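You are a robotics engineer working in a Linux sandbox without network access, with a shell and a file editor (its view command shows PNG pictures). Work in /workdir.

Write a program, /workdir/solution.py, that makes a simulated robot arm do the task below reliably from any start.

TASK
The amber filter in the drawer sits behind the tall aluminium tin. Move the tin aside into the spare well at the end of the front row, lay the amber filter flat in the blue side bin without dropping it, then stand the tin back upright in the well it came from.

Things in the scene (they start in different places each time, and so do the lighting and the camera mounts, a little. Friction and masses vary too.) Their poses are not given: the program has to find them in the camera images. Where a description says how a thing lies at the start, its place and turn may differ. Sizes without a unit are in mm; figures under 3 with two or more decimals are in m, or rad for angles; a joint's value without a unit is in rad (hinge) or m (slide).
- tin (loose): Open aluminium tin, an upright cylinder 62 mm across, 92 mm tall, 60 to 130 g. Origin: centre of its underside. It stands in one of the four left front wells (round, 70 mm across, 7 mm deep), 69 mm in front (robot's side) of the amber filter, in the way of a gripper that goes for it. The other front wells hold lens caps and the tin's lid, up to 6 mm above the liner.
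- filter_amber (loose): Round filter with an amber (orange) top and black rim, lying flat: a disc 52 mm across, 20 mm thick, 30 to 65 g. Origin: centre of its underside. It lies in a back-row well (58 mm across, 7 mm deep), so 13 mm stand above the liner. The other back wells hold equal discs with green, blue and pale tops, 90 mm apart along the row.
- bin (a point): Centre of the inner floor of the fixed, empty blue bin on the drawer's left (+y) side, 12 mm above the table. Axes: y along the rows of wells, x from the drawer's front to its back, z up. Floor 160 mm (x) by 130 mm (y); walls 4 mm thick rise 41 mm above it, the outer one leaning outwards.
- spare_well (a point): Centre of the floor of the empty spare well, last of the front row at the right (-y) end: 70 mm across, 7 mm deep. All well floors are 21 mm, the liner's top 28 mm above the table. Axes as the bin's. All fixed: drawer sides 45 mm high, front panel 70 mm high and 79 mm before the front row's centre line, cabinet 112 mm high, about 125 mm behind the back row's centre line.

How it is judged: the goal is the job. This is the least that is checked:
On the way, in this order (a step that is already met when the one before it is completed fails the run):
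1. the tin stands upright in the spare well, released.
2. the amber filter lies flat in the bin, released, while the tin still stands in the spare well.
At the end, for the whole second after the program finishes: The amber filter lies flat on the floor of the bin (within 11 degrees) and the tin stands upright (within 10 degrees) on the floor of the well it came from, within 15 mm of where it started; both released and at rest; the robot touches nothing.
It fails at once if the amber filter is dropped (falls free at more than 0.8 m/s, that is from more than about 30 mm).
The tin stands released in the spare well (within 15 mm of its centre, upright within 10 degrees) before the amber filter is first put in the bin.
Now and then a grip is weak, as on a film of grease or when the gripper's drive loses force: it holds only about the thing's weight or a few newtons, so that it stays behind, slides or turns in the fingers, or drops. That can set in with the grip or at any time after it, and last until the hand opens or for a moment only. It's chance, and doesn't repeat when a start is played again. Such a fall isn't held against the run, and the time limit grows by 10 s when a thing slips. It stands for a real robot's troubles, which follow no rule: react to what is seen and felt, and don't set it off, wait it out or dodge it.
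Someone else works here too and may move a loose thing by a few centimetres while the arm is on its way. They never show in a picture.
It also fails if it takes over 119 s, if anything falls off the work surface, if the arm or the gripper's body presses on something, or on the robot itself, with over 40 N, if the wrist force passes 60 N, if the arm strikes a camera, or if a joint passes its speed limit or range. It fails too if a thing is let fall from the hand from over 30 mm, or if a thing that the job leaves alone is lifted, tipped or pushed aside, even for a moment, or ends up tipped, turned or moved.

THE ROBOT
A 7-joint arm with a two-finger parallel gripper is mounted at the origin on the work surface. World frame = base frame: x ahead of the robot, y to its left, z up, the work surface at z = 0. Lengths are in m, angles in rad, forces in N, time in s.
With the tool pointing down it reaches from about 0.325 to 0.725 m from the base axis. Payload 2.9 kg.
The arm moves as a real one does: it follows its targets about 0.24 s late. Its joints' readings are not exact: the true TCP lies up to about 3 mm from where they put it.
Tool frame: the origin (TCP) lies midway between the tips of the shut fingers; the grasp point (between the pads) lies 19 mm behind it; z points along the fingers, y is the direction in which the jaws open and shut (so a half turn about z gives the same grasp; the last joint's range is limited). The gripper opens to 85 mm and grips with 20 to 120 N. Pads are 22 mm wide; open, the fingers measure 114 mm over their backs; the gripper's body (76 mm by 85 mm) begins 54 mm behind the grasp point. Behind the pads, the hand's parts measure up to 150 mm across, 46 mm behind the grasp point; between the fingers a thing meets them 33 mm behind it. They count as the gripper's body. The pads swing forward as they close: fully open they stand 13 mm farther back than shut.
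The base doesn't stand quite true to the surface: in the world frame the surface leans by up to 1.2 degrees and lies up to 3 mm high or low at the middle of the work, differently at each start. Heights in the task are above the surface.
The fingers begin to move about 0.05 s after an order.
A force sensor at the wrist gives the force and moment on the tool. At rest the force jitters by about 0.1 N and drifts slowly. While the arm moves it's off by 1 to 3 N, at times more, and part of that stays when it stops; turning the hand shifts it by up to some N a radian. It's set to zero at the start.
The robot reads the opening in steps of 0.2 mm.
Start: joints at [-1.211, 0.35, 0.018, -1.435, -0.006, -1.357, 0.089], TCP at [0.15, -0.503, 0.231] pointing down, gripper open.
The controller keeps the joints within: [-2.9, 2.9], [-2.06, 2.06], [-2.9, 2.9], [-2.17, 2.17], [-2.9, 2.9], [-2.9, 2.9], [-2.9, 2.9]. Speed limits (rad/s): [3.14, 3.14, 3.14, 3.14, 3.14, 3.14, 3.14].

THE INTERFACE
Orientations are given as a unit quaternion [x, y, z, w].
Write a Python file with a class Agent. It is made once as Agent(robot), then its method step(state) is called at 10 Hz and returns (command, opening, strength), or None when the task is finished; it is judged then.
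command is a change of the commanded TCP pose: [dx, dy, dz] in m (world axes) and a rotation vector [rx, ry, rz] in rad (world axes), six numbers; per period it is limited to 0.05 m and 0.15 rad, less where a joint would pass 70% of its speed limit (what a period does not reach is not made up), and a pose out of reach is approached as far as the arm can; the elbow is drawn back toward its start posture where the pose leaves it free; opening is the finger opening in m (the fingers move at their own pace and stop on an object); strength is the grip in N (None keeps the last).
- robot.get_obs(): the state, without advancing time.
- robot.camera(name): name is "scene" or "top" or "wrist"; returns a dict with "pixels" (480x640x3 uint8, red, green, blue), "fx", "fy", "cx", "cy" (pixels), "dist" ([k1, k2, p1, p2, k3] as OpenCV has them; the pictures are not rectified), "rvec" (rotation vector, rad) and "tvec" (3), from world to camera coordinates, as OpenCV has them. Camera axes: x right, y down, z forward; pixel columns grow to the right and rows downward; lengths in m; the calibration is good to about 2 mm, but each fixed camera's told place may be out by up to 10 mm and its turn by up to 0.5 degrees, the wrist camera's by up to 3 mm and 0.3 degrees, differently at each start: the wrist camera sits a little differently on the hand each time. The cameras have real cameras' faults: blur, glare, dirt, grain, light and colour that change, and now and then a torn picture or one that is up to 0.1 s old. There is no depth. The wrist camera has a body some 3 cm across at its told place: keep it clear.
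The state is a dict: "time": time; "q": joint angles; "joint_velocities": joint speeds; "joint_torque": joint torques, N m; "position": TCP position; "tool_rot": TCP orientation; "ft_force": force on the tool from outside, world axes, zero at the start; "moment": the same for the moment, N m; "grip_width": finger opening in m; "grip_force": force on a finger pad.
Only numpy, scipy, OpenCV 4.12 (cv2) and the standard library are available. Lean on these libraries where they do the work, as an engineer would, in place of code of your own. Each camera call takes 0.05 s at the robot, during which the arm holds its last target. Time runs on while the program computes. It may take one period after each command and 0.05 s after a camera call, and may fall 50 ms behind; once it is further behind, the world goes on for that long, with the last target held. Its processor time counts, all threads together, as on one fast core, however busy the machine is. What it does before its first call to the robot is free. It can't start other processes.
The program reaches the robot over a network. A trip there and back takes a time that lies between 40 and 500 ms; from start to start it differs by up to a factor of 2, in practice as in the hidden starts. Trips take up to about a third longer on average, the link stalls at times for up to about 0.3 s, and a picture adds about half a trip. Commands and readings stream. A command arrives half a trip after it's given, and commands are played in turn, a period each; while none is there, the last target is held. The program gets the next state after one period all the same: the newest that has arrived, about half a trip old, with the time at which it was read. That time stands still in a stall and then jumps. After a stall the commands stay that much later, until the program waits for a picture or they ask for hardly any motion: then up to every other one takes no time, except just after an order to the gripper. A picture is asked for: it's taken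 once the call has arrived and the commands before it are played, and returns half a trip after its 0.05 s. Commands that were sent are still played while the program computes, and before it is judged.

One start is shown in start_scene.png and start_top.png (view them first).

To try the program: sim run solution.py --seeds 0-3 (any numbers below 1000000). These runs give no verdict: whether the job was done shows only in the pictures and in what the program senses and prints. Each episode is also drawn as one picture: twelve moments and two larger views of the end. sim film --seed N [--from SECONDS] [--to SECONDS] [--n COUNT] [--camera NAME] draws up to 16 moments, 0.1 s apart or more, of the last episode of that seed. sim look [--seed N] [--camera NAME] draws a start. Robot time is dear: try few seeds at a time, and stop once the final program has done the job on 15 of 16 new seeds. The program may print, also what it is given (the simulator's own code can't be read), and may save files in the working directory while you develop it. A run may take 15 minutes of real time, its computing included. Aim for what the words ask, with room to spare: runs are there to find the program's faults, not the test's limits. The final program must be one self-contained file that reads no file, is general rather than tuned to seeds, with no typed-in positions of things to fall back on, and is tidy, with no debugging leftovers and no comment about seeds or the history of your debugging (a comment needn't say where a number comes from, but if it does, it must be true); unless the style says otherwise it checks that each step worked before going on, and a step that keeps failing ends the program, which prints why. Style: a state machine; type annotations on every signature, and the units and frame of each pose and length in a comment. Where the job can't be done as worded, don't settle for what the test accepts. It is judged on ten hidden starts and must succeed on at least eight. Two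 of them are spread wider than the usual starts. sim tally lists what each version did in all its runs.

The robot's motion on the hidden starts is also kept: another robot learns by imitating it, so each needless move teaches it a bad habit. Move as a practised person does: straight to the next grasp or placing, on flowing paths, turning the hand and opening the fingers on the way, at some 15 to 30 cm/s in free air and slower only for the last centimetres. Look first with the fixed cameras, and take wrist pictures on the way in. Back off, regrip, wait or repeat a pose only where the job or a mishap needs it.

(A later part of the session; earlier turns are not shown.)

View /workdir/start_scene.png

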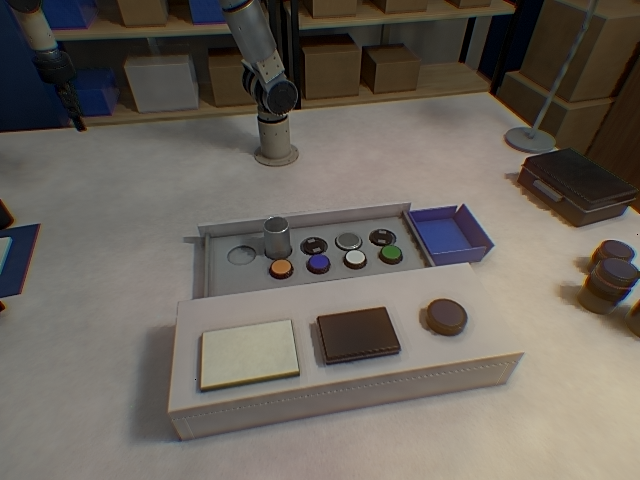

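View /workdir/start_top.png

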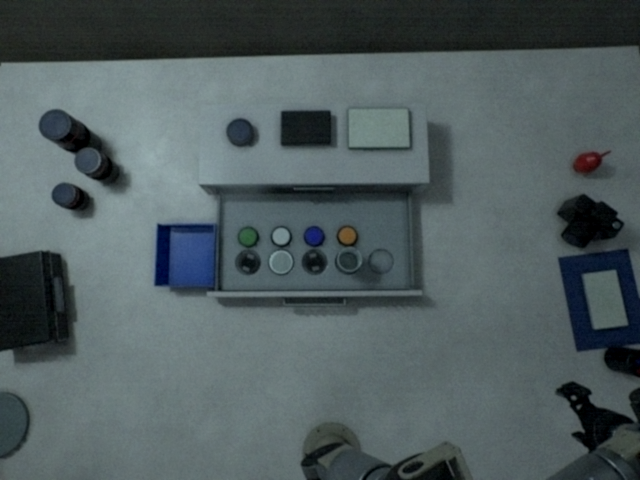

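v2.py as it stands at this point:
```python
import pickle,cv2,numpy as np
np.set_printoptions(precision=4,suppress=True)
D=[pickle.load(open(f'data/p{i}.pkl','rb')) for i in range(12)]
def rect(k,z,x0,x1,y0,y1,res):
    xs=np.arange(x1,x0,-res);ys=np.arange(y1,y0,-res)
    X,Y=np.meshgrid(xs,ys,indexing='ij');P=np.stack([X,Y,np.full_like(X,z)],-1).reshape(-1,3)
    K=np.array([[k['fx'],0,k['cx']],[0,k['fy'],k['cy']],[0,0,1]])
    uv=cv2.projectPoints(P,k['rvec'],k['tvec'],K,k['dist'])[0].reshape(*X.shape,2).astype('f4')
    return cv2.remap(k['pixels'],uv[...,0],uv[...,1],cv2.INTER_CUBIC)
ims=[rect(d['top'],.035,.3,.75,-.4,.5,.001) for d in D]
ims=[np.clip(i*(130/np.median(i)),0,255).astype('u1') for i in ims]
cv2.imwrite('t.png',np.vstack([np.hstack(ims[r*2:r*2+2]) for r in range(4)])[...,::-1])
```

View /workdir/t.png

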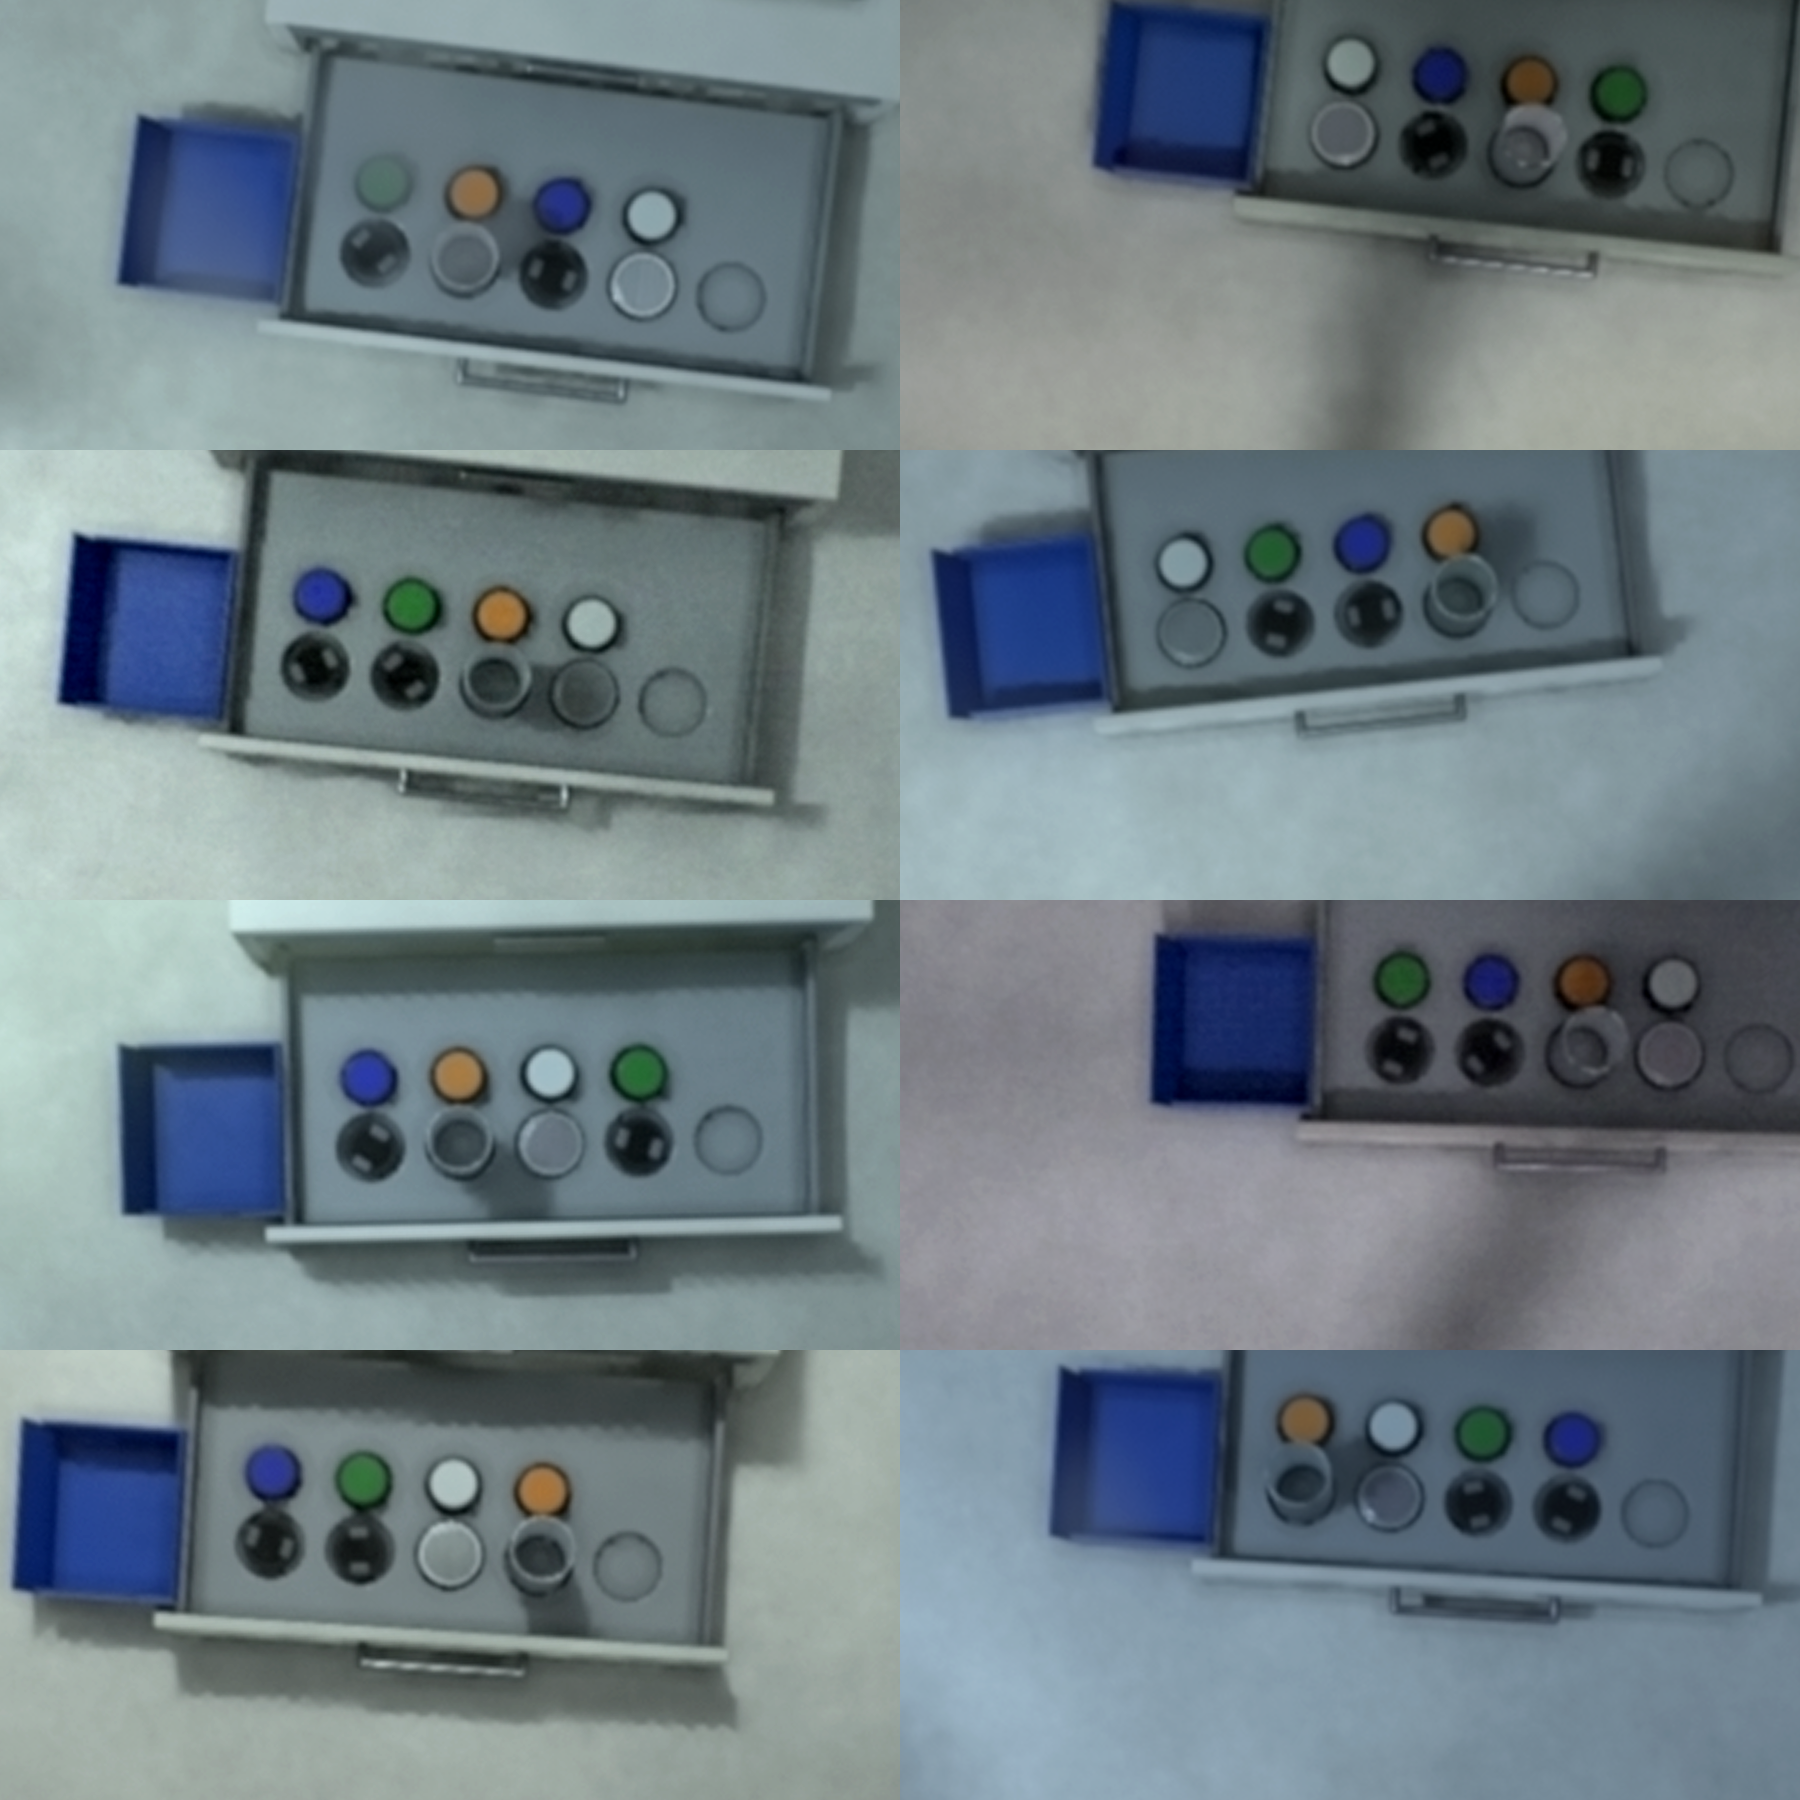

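```bash
cd /workdir; cat > coarse.py <<'E'
import numpy as np, cv2
from scipy.spatial.transform import Rotation as R
def project(k,P):
    p=P@R.from_rotvec(k['rvec']).as_matrix().T+k['tvec']
    xy=p[...,:2]/p[...,2:];r2=(xy**2).sum(-1,keepdims=True);d=k['dist']
    return xy*(1+r2*(d[0]+r2*(d[1]+r2*d[4])))*[k['fx'],k['fy']]+[k['cx'],k['cy']]
def coarse(k):
    res=.003;xs=np.arange(.2,.9,res);ys=np.arange(-.55,.65,res)
    X,Y=np.meshgrid(xs,ys,indexing='ij');uv=project(k,np.stack([X,Y,np.full_like(X,.041)],-1)).astype('f4')
    im=cv2.remap(k['pixels'],uv[...,0],uv[...,1],cv2.INTER_LINEAR,borderMode=cv2.BORDER_REPLICATE).astype('f4')
    L=np.log(im+8);L-=np.median(L[::4,::4],axis=(0,1))
    g=np.arange(-10,11)*res;r=np.hypot(*np.meshgrid(g,g))
    disc=(r<.018)/(r<.018).sum();ring=(r>.023)&(r<.029);ring=ring/ring.sum()
    S=np.clip(cv2.filter2D(L.max(-1),-1,disc-ring),0,.6)
    B=cv2.blur(np.clip(L[...,2]-L[...,0],0,.5),(45,45))
    best=(-1,)
    for yaw in np.radians(np.arange(-30,30.1,1)):
        c,s=np.cos(yaw),np.sin(yaw);T=0
        for M,(a,b) in [(S,(.069,y)) for y in (.18,.09,0,-.09)]+[(B,(.02,.335))]:
            T=T+cv2.warpAffine(M,np.array([[1,0,-(s*a+c*b)/res],[0,1,-(c*a-s*b)/res]]),M.shape[::-1],flags=cv2.INTER_NEAREST)
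        _,m,_,(j,i)=cv2.minMaxLoc(T)
        if m>best[0]:best=(m,xs[i],ys[j],yaw)
    m,x,y,yaw=best;c,s=np.cos(yaw),np.sin(yaw)
    A=cv2.filter2D(L[...,0]-(L[...,1]+L[...,2])/2,-1,disc)
    am=[A[int(round((x+c*.069-s*b-xs[0])/res)),int(round((y+s*.069+c*b-ys[0])/res))] for b in (.18,.09,0,-.09)]
    return best,np.array(am)
if __name__=='__main__':
    import pickle,time
    ims=[]
    for i in range(12):
        k=pickle.load(open(f'data/p{i}.pkl','rb'))['top'];t=time.time();b,am=coarse(k);print(np.round(b,3),am.round(2),time.time()-t)
        _,x,y,yaw=b;c,s=np.cos(yaw),np.sin(yaw)
        X,Y=np.meshgrid(np.arange(.25,-.15,-.001),np.arange(.5,-.3,-.001),indexing='ij')
        uv=project(k,np.stack([x+c*X-s*Y,y+s*X+c*Y,X*0+.041],-1)).astype('f4')
        ims.append(cv2.remap(k['pixels'],uv[...,0],uv[...,1],cv2.INTER_CUBIC))
    m=np.mean([i*(130/np.median(i)) for i in ims],0).clip(0,255).astype('u1')
    cv2.imwrite('t.png',cv2.resize(m,None,fx=2,fy=2)[...,::-1])
E
python3 coarse.py
cat > probe2.py <<'E'
import numpy as np, cv2, pickle, os
from scipy.spatial.transform import Rotation as R
exec(open('/workdir/coarse.py').read().split("if __name__")[0])
class Agent:
    def __init__(s, robot):
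        s.r=robot; s.g=None; s.log=[]; s.pics=[]
    def step(s, st):
        s.st=st
        if s.g is None: s.g=s.run()
        c=next(s.g,None)
        s.log.append((st,s.p.copy()))
        if c is None:
            pickle.dump((s.log,s.pics,s.b),open(f'/workdir/data/e{int(s.b[1]*1000)}_{int(s.b[2]*1000)}.pkl','wb'))
        return c
    def move(s,p,Rt,v=.25):
        p0,R0=s.p.copy(),s.R; rv=(Rt*R0.inv()).as_rotvec()
        n=int(max(4,np.linalg.norm(p-p0)/v*15,np.linalg.norm(rv)*15))
        for i in range(1,n+1):
            u=i/n;u=u*u*(3-2*u);q=p0+(p-p0)*u;Rq=R.from_rotvec(rv*u)*R0
            c=np.r_[q-s.p,(Rq*s.R.inv()).as_rotvec()];s.p,s.R=q,Rq
            yield c,s.o,s.f
    def wait(s,n):
        for i in range(n): yield np.zeros(6),s.o,s.f
    def pic(s,n='wrist'):
        k=s.r.camera(n);s.pics.append((n,k,s.r.get_obs(),s.p.copy()))
    def run(s):
        s.p=s.st['position'].copy();s.R=R.from_quat(s.st['tool_rot']);s.o=.085;s.f=30
        s.pic('top');s.b,am=coarse(s.pics[0][1]);_,x,y,yaw=s.b
        Z=R.from_euler('z',yaw);Rt=Z*R.from_euler('x',np.pi);W=lambda a,b,z:Z.apply([a,b,z])+[x,y,0]
        yy=.18-.09*am.argmax()
        for p in [W(0,-.18,.17),W(0,yy,.16),W(.069,yy,.16),W(.02,.335,.15)]:
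            yield from s.move(p,Rt)
            s.pic()
            yield from s.wait(6)
            s.pic()
E
sim run probe2.py --seeds 0-2; ls data pics
```

View /workdir/t.png

```text
[ 2.191  0.476 -0.055 -0.105] [-0.13  0.48 -0.54 -0.04] 0.20426130294799805
[ 2.604  0.596 -0.121 -0.105] [-0.06 -0.74  0.59 -0.37] 0.15724849700927734
[ 2.778  0.515  0.008 -0.105] [-0.59 -0.35  0.65 -0.03] 0.14887475967407227
[2.565 0.587 0.029 0.122] [-0.01 -0.34 -0.6   0.61] 0.1165926456451416
[ 2.645  0.503 -0.049  0.017] [-0.55  0.59 -0.03 -0.38] 0.12193775177001953
[ 2.619  0.596 -0.181 -0.017] [-0.35 -0.61  0.7  -0.03] 0.11710691452026367
[ 2.625  0.545  0.053 -0.07 ] [-0.52 -0.32 -0.04  0.61] 0.1201632022857666
[ 2.483  0.596 -0.076 -0.07 ] [ 0.57 -0.02 -0.35 -0.57] 0.12598466873168945
[2.84  0.545 0.113 0.07 ] [-0.96  0.68 -0.05 -0.41] 0.1317615509033203
[ 2.551  0.605 -0.124 -0.087] [-0.58  0.59 -0.05 -0.35] 0.1206810474395752
[ 2.594  0.578 -0.01   0.052] [ 0.54 -0.53 -0.33 -0.04] 0.11988472938537598
[ 2.063  0.551 -0.004 -0.105] [-0.04  0.41 -0.2  -0.35] 0.12090206146240234
seed 0: ran (15.39 s, 0.07 s of it while the program computed)
  peaks (forces smoothed over 0.04 s; joint_speed as a share of its limit): {'wrist_N': 1.87, 'joint_speed': 0.17}
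seed 1: ran (15.87 s, 0.16 s of it while the program computed)
  peaks (forces smoothed over 0.04 s; joint_speed as a share of its limit): {'wrist_N': 2.83, 'joint_speed': 0.22}
seed 2: ran (14.04 s, 0.07 s of it while the program computed)
  peaks (forces smoothed over 0.04 s; joint_speed as a share of its limit): {'wrist_N': 2.21, 'joint_speed': 0.18}
seed 0 drawn, picture: /workdir/pics/film_15_0.png
seed 1 drawn, picture: /workdir/pics/film_15_1.png
seed 2 drawn, picture: /workdir/pics/film_15_2.png
3 run
data:
e476_-54.pkl
e515_8.pkl
e587_29.pkl
p0.pkl
p1.pkl
p10.pkl
p11.pkl
p2.pkl
p3.pkl
p4.pkl
p5.pkl
p6.pkl
p7.pkl
p8.pkl
p9.pkl

pics:
film_15_0.png
film_15_1.png
film_15_2.png
```

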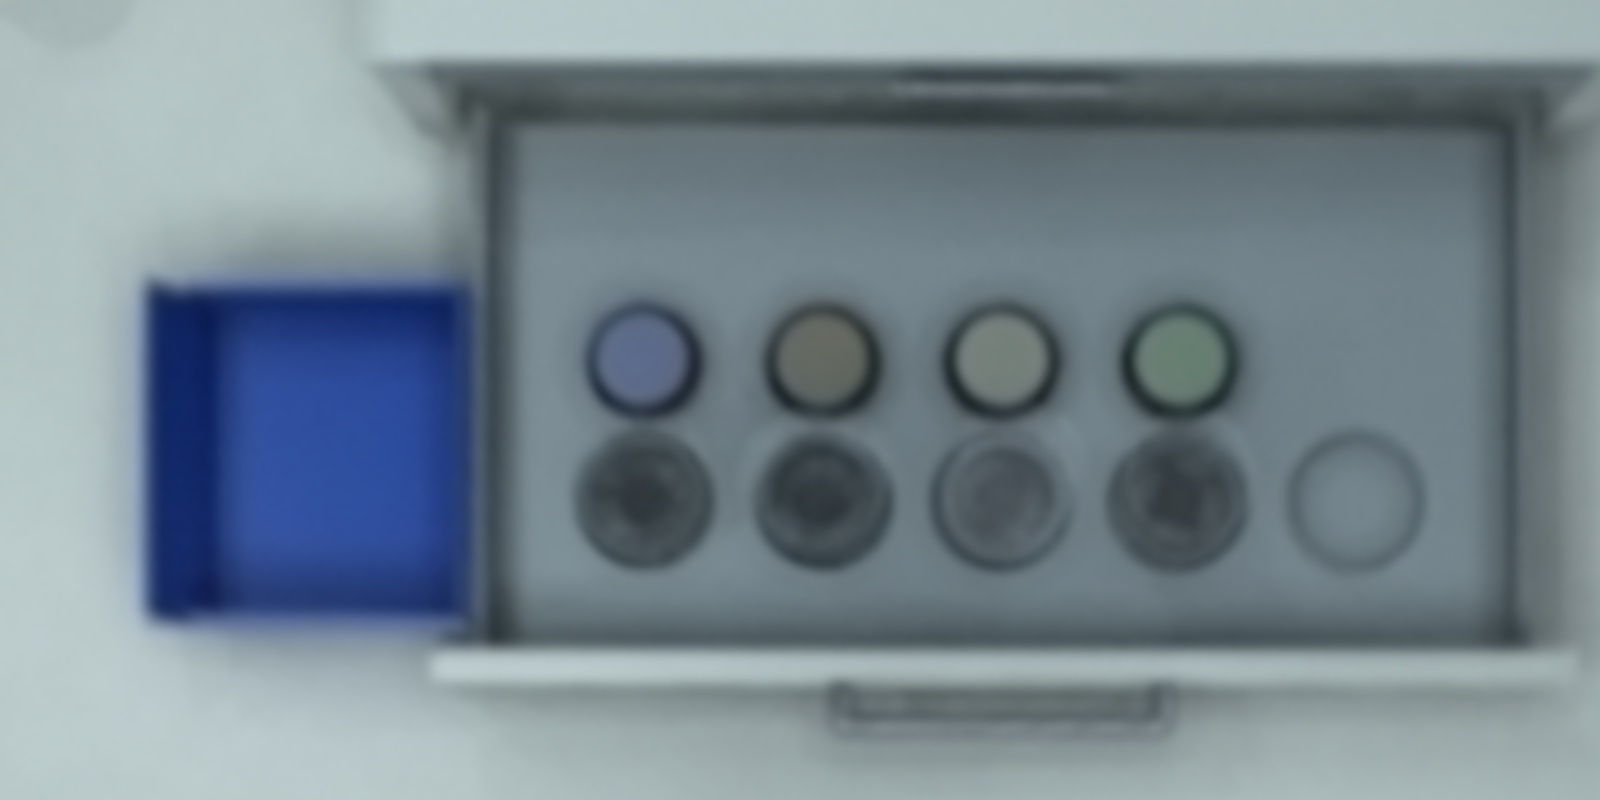

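```bash
cd /workdir; cat > v3.py <<'E'
import pickle,cv2,numpy as np,glob
from scipy.spatial.transform import Rotation as R
np.set_printoptions(precision=4,suppress=True,linewidth=150)
rows=[]
for f in sorted(glob.glob('data/e*.pkl')):
    log,pics,b=pickle.load(open(f,'rb'))
    rows.append(np.vstack([p[1]['pixels'] for p in pics[2::2]]))
    for n,k,st,p in pics[1:]:
        Rc=R.from_rotvec(k['rvec']).as_matrix();C=-Rc.T@k['tvec'];Rt=R.from_quat(st['tool_rot'])
        print(round(st['time'],2),(st['position']-p)*1000,(C-Rt.apply([.0803,-.0035,-.1432])-p)*1000,st['ft_force'].round(1),Rt.as_euler('xyz',degrees=True).round(2))
cv2.imwrite('w.png',np.hstack(rows)[...,::-1])
for st,p in log[:70]: print(round(st['time'],3),p,(st['position']-p)*1000,st['ft_force'].round(2))
E
python3 v3.py
```

View /workdir/w.png

```text
3.52 [-5.0059 -3.8725  5.7005] [-14.8036 -14.8811   7.3213] [-1.7 -0.3  0.4] [179.99  -0.6   -6.69]
4.72 [-3.471  -3.266   5.4161] [-3.5378 -3.3741  5.3378] [-1.7 -0.6  0.5] [179.92  -0.61  -6.36]
7.06 [-4.832  -4.0819  5.5321] [ -7.246  -14.8738   6.3681] [-1.8 -0.7  0.7] [-179.98   -0.55   -6.26]
8.25 [-3.3749 -3.2988  5.4262] [-3.3578 -3.4631  5.3982] [-1.6 -0.7  0.7] [179.91  -0.63  -6.36]
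9.39 [-7.7095 -0.7974  5.0854] [-33.6509   3.1315   5.3703] [-1.9 -0.8  0.8] [-179.85   -0.74   -6.4 ]
10.57 [-3.3509 -3.2821  5.4256] [-3.2886 -3.7634  5.4191] [-1.7 -0.7  0.7] [179.91  -0.63  -6.36]
12.69 [-4.0316 -6.1899  5.292 ] [ -3.4657 -19.8511   5.2915] [-1.9 -0.6  0.6] [-179.98   -0.53   -6.22]
13.92 [-3.4611 -3.3282  5.4239] [-3.2765 -3.4249  5.5016] [-1.8 -0.6  0.7] [179.9   -0.62  -6.37]
3.63 [-5.4971 -4.8061  5.7604] [-12.4143 -13.0543   6.7298] [-0.2  0.1  0.8] [-180.     -0.68   -6.79]
4.66 [-3.4347 -3.454   5.4021] [-3.4612 -3.5748  5.3382] [-0.1  0.3  1. ] [179.91  -0.63  -6.36]
6.17 [ -4.051  -10.8953   6.7976] [ -5.1535 -30.4496   6.3585] [-0.3  0.7  1. ] [-179.8    -0.59   -6.36]
7.25 [-4.4589 -3.5399  4.6565] [-5.2413 -3.7538  3.4629] [-0.5  0.1  0.8] [179.88  -0.51  -6.36]
8.06 [-17.4516   0.1697   5.1285] [-44.9887   4.0931   5.1771] [0.7 0.4 1.5] [-179.74   -0.95   -6.52]
9.1 [-3.3484 -3.6676  5.4254] [-3.2414 -4.5801  5.5437] [-0.2  0.2  0.6] [179.9   -0.65  -6.37]
11.57 [-3.3359 -7.6764  5.3679] [ -3.3566 -18.272    5.4254] [-0.1  0.3  0.5] [-179.98   -0.62   -6.35]
12.62 [-3.2875 -3.3003  5.4037] [-3.208  -3.3786  5.4321] [-0.2  0.1  0.7] [179.93  -0.67  -6.37]
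4.54 [0.8148 2.4719 3.0614] [-6.3132 -7.9713  3.6486] [1.2 1.9 0.1] [-179.98   -0.36    7.34]
5.7 [ 0.642  -1.5476  2.7042] [ 0.6428 -1.608   2.6349] [0.5 1.4 0.1] [179.96  -0.24   7.11]
6.75 [5.1851 0.3802 2.7051] [  8.4437 -39.9533   4.8538] [1.  2.8 0.1] [-179.72   -0.46    8.1 ]
7.94 [ 0.4939 -0.8777  4.1954] [-0.3814 -1.5621  1.9258] [0.7 1.1 0.4] [179.94  -0.4    7.17]
8.9 [-8.398  -5.2711  2.2406] [-34.8186  -7.6165   2.8199] [ 0.5  1.  -0.7] [-179.86   -0.68    6.77]
10.1 [ 1.0098 -1.6279  2.7436] [ 1.0519 -1.283   2.7136] [0.5 1.4 0. ] [179.91  -0.3    7.12]
13.26 [ 1.3264 -4.115   2.7249] [  5.1588 -21.2827   3.7313] [ 0.8  1.9 -0.1] [179.99  -0.27   7.11]
14.43 [ 1.0515 -1.7681  2.7473] [ 1.1357 -1.8956  2.7538] [ 0.6  1.4 -0.1] [179.92  -0.32   7.1 ]
0.0 [ 0.1498 -0.5007  0.2284] [-1.1712 -0.8954  0.149 ] [0. 0. 0.]
0.617 [ 0.1532 -0.4981  0.228 ] [-4.5286 -3.4962  0.6384] [ 0.11  0.12 -0.01]
0.7 [ 0.1587 -0.4939  0.2273] [-10.0434  -7.7223   1.3415] [ 0.22  0.19 -0.09]
0.833 [ 0.1662 -0.4881  0.2263] [-17.5532 -13.4536   2.2982] [0.08 0.18 0.  ]
0.867 [ 0.1756 -0.481   0.2251] [-26.8451 -20.5748   3.485 ] [ 0.19  0.17 -0.06]
0.958 [ 0.1866 -0.4726  0.2237] [-37.8728 -28.997    4.8802] [ 0.11  0.27 -0.04]
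1.092 [ 0.1991 -0.463   0.2221] [-50.424  -38.5941   6.4868] [0.06 0.19 0.05]
1.183 [ 0.2131 -0.4523  0.2204] [-63.7115 -49.0514   8.8685] [-0.35  0.17 -0.21]
1.325 [ 0.2283 -0.4407  0.2184] [-75.1607 -59.2761  12.6671] [0.19 0.12 0.65]
1.367 [ 0.2447 -0.4282  0.2163] [-89.9489 -70.5469  14.666 ] [0.22 0.19 0.69]
1.433 [ 0.262  -0.4149  0.2141] [-103.5862  -81.0234   16.3294] [ 1.19  0.69 -0.78]
1.617 [ 0.2802 -0.401   0.2118] [-106.2947  -83.7537   16.5644] [-0.55  1.14 -0.87]
1.708 [ 0.299  -0.3866  0.2094] [-115.5608  -91.0582   17.7358] [-0.37 -0.28 -0.49]
1.825 [ 0.3185 -0.3717  0.207 ] [-121.011   -95.4471   18.4342] [0.59 0.75 1.2 ]
1.867 [ 0.3384 -0.3565  0.2044] [-135.4203 -106.5398   20.2681] [-0.05  0.35  2.23]
1.967 [ 0.3585 -0.3411  0.2019] [-141.5463 -111.3867   21.0514] [0.14 1.2  0.41]
2.133 [ 0.3788 -0.3256  0.1993] [-135.8252 -107.2614   20.3107] [-0.83  1.61 -0.33]
2.233 [ 0.3991 -0.3101  0.1967] [-139.1328 -109.9193   20.7426] [ 2.15  0.83 -0.61]
2.3 [ 0.4192 -0.2947  0.1941] [-147.4688 -116.3726   21.8205] [1.49 0.72 0.28]
2.425 [ 0.4391 -0.2795  0.1916] [-144.3073 -114.0688   21.4454] [ 0.23 -0.25  0.13]
2.517 [ 0.4585 -0.2647  0.1891] [-146.2586 -115.6209   21.7351] [0.35 0.86 1.29]
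2.625 [ 0.4774 -0.2502  0.1867] [-143.9633 -113.9473   22.7931] [0.82 1.04 0.98]
2.725 [ 0.4956 -0.2363  0.1844] [-142.3855 -112.5921   24.3904] [ 1.02 -0.72  1.27]
2.792 [ 0.5129 -0.2231  0.1822] [-147.11   -115.0256   24.3794] [0.41 0.54 1.71]
2.908 [ 0.5293 -0.2106  0.1801] [-142.4882 -107.9282   21.7737] [ 0.26  0.4  -0.4 ]
2.983 [ 0.5445 -0.1989  0.1782] [-143.0903 -108.072    21.8137] [-0.03  0.59 -0.31]
3.075 [ 0.5584 -0.1883  0.1764] [-138.8596 -104.9042   21.3507] [ 0.51  0.29 -0.73]
3.233 [ 0.571  -0.1787  0.1748] [-120.2273  -91.536    19.1355] [ 1.29  1.41 -1.22]
3.325 [ 0.582  -0.1703  0.1734] [-113.7008  -87.6419   18.409 ] [ 0.5   1.45 -0.64]
3.392 [ 0.5913 -0.1631  0.1722] [-111.3454  -86.1983   18.0721] [ 1.14  0.42 -0.14]
3.492 [ 0.5988 -0.1574  0.1713] [-102.0786  -80.0297   16.8241] [ 0.3   0.07 -0.89]
3.592 [ 0.6043 -0.1532  0.1706] [-89.345  -70.614   15.3931] [ 0.55  1.18 -1.41]
3.725 [ 0.6078 -0.1506  0.1701] [-70.1119 -56.3001  12.5626] [ 1.64  1.83 -1.01]
3.825 [ 0.6089 -0.1497  0.17  ] [-56.3499 -45.949   10.4506] [ 1.02  1.09 -0.42]
3.933 [ 0.6089 -0.1497  0.17  ] [-42.0463 -35.0414   8.3774] [-0.51  1.44 -1.93]
4.617 [ 0.6089 -0.1497  0.17  ] [0.9825 0.9807 2.9999] [0.96 1.8  0.19]
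4.717 [ 0.6089 -0.1497  0.17  ] [ 0.2348 -3.0586  2.9298] [ 0.85  1.5  -0.09]
4.833 [ 0.6089 -0.1497  0.17  ] [-0.53   -7.1064  2.9029] [0.67 1.63 0.12]
4.933 [ 0.6089 -0.1497  0.17  ] [-0.2476 -6.2122  2.8629] [0.35 1.38 0.02]
5.033 [ 0.6089 -0.1497  0.17  ] [ 0.3166 -4.3268  2.8821] [0.51 1.37 0.2 ]
5.142 [ 0.6078 -0.1404  0.169 ] [  1.7035 -12.2789   3.8454] [0.72 1.35 0.25]
5.8 [ 0.6051 -0.1182  0.1665] [  4.4787 -33.0254   6.2257] [0.52 1.42 0.17]
5.917 [ 0.6018 -0.0918  0.1635] [  7.7092 -59.5133   9.1892] [0.46 1.33 0.1 ]
6.017 [ 0.5991 -0.0696  0.161 ] [ 10.4205 -81.6934  11.6734] [0.51 1.45 0.12]
6.1 [ 0.598  -0.0603  0.16  ] [ 11.5454 -90.9798  12.7033] [0.44 1.45 0.25]
6.192 [ 0.598  -0.0603  0.16  ] [ 11.866  -90.3495  12.6646] [0.3  1.27 0.14]
6.85 [ 0.598  -0.0603  0.16  ] [ 2.1353 -2.1634  2.6784] [ 0.51  1.68 -0.42]
6.95 [ 0.598  -0.0603  0.16  ] [ 0.8833 -3.4421  2.6727] [0.3  1.48 0.07]
7.033 [ 0.598  -0.0603  0.16  ] [ 0.7133 -3.6037  2.675 ] [0.83 1.41 0.04]
7.142 [ 0.598  -0.0603  0.16  ] [ 0.658  -3.3678  2.6946] [0.67 1.45 0.11]
7.25 [ 0.598  -0.0603  0.16  ] [ 0.6648 -2.8015  2.6693] [ 0.57  1.3  -0.03]
7.342 [ 0.6087 -0.059   0.16  ] [-10.1563  -3.7264   2.625 ] [0.44 1.36 0.07]
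8.025 [ 0.6322 -0.0561  0.16  ] [-33.2991  -4.2636   4.5245] [0.51 1.63 0.19]
8.142 [ 0.6558 -0.0532  0.16  ] [-56.6862  -6.6964   4.1425] [0.65 1.6  0.24]
8.233 [ 0.6665 -0.0519  0.16  ] [-67.5023  -8.7901   3.5862] [ 0.49  1.58 -0.17]
8.333 [ 0.6665 -0.0519  0.16  ] [-67.5706  -9.4087   3.178 ] [0.45 1.26 0.1 ]
9.0 [ 0.6665 -0.0519  0.16  ] [-3.1671 -4.5943  2.191 ] [ 0.64  1.18 -0.3 ]
9.092 [ 0.6665 -0.0519  0.16  ] [-0.971  -3.8736  2.454 ] [ 0.6   1.18 -0.19]
9.192 [ 0.6665 -0.0519  0.16  ] [ 0.1791 -2.8659  2.6761] [0.73 1.3  0.3 ]
9.317 [ 0.6665 -0.0519  0.16  ] [ 0.7307 -2.1273  2.7905] [ 0.51  1.51 -0.05]
9.392 [ 0.6665 -0.0519  0.16  ] [ 0.8511 -1.8725  2.7982] [ 0.41  1.44 -0.05]
9.525 [ 0.666 -0.05   0.16 ] [ 1.544  -3.1332  2.8252] [ 0.4   1.33 -0.02]
10.2 [ 0.6646 -0.0444  0.1598] [ 2.8086 -9.2254  2.9143] [0.53 1.36 0.18]
10.283 [ 0.6625 -0.0354  0.1596] [  4.9609 -18.2159   3.1257] [0.57 1.33 0.03]
10.442 [ 0.6596 -0.0234  0.1593] [  7.8457 -30.2257   3.4086] [0.56 1.36 0.18]
10.542 [ 0.656  -0.0087  0.159 ] [ 11.1093 -44.946    3.7582] [0.43 1.32 0.  ]
10.633 [0.6519 0.0084 0.1585] [ 15.1617 -61.8683   4.1586] [ 0.63  1.34 -0.11]
10.7 [0.6472 0.0276 0.1581] [ 19.7132 -80.7288   4.6003] [0.53 1.27 0.21]
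10.742 [0.6422 0.0486 0.1576] [  24.6992 -101.389     5.0954] [ 0.66  1.36 -0.01]
10.925 [0.6368 0.071  0.157 ] [  27.0672 -119.3392    2.3311] [ 0.93  0.14 -0.17]
```

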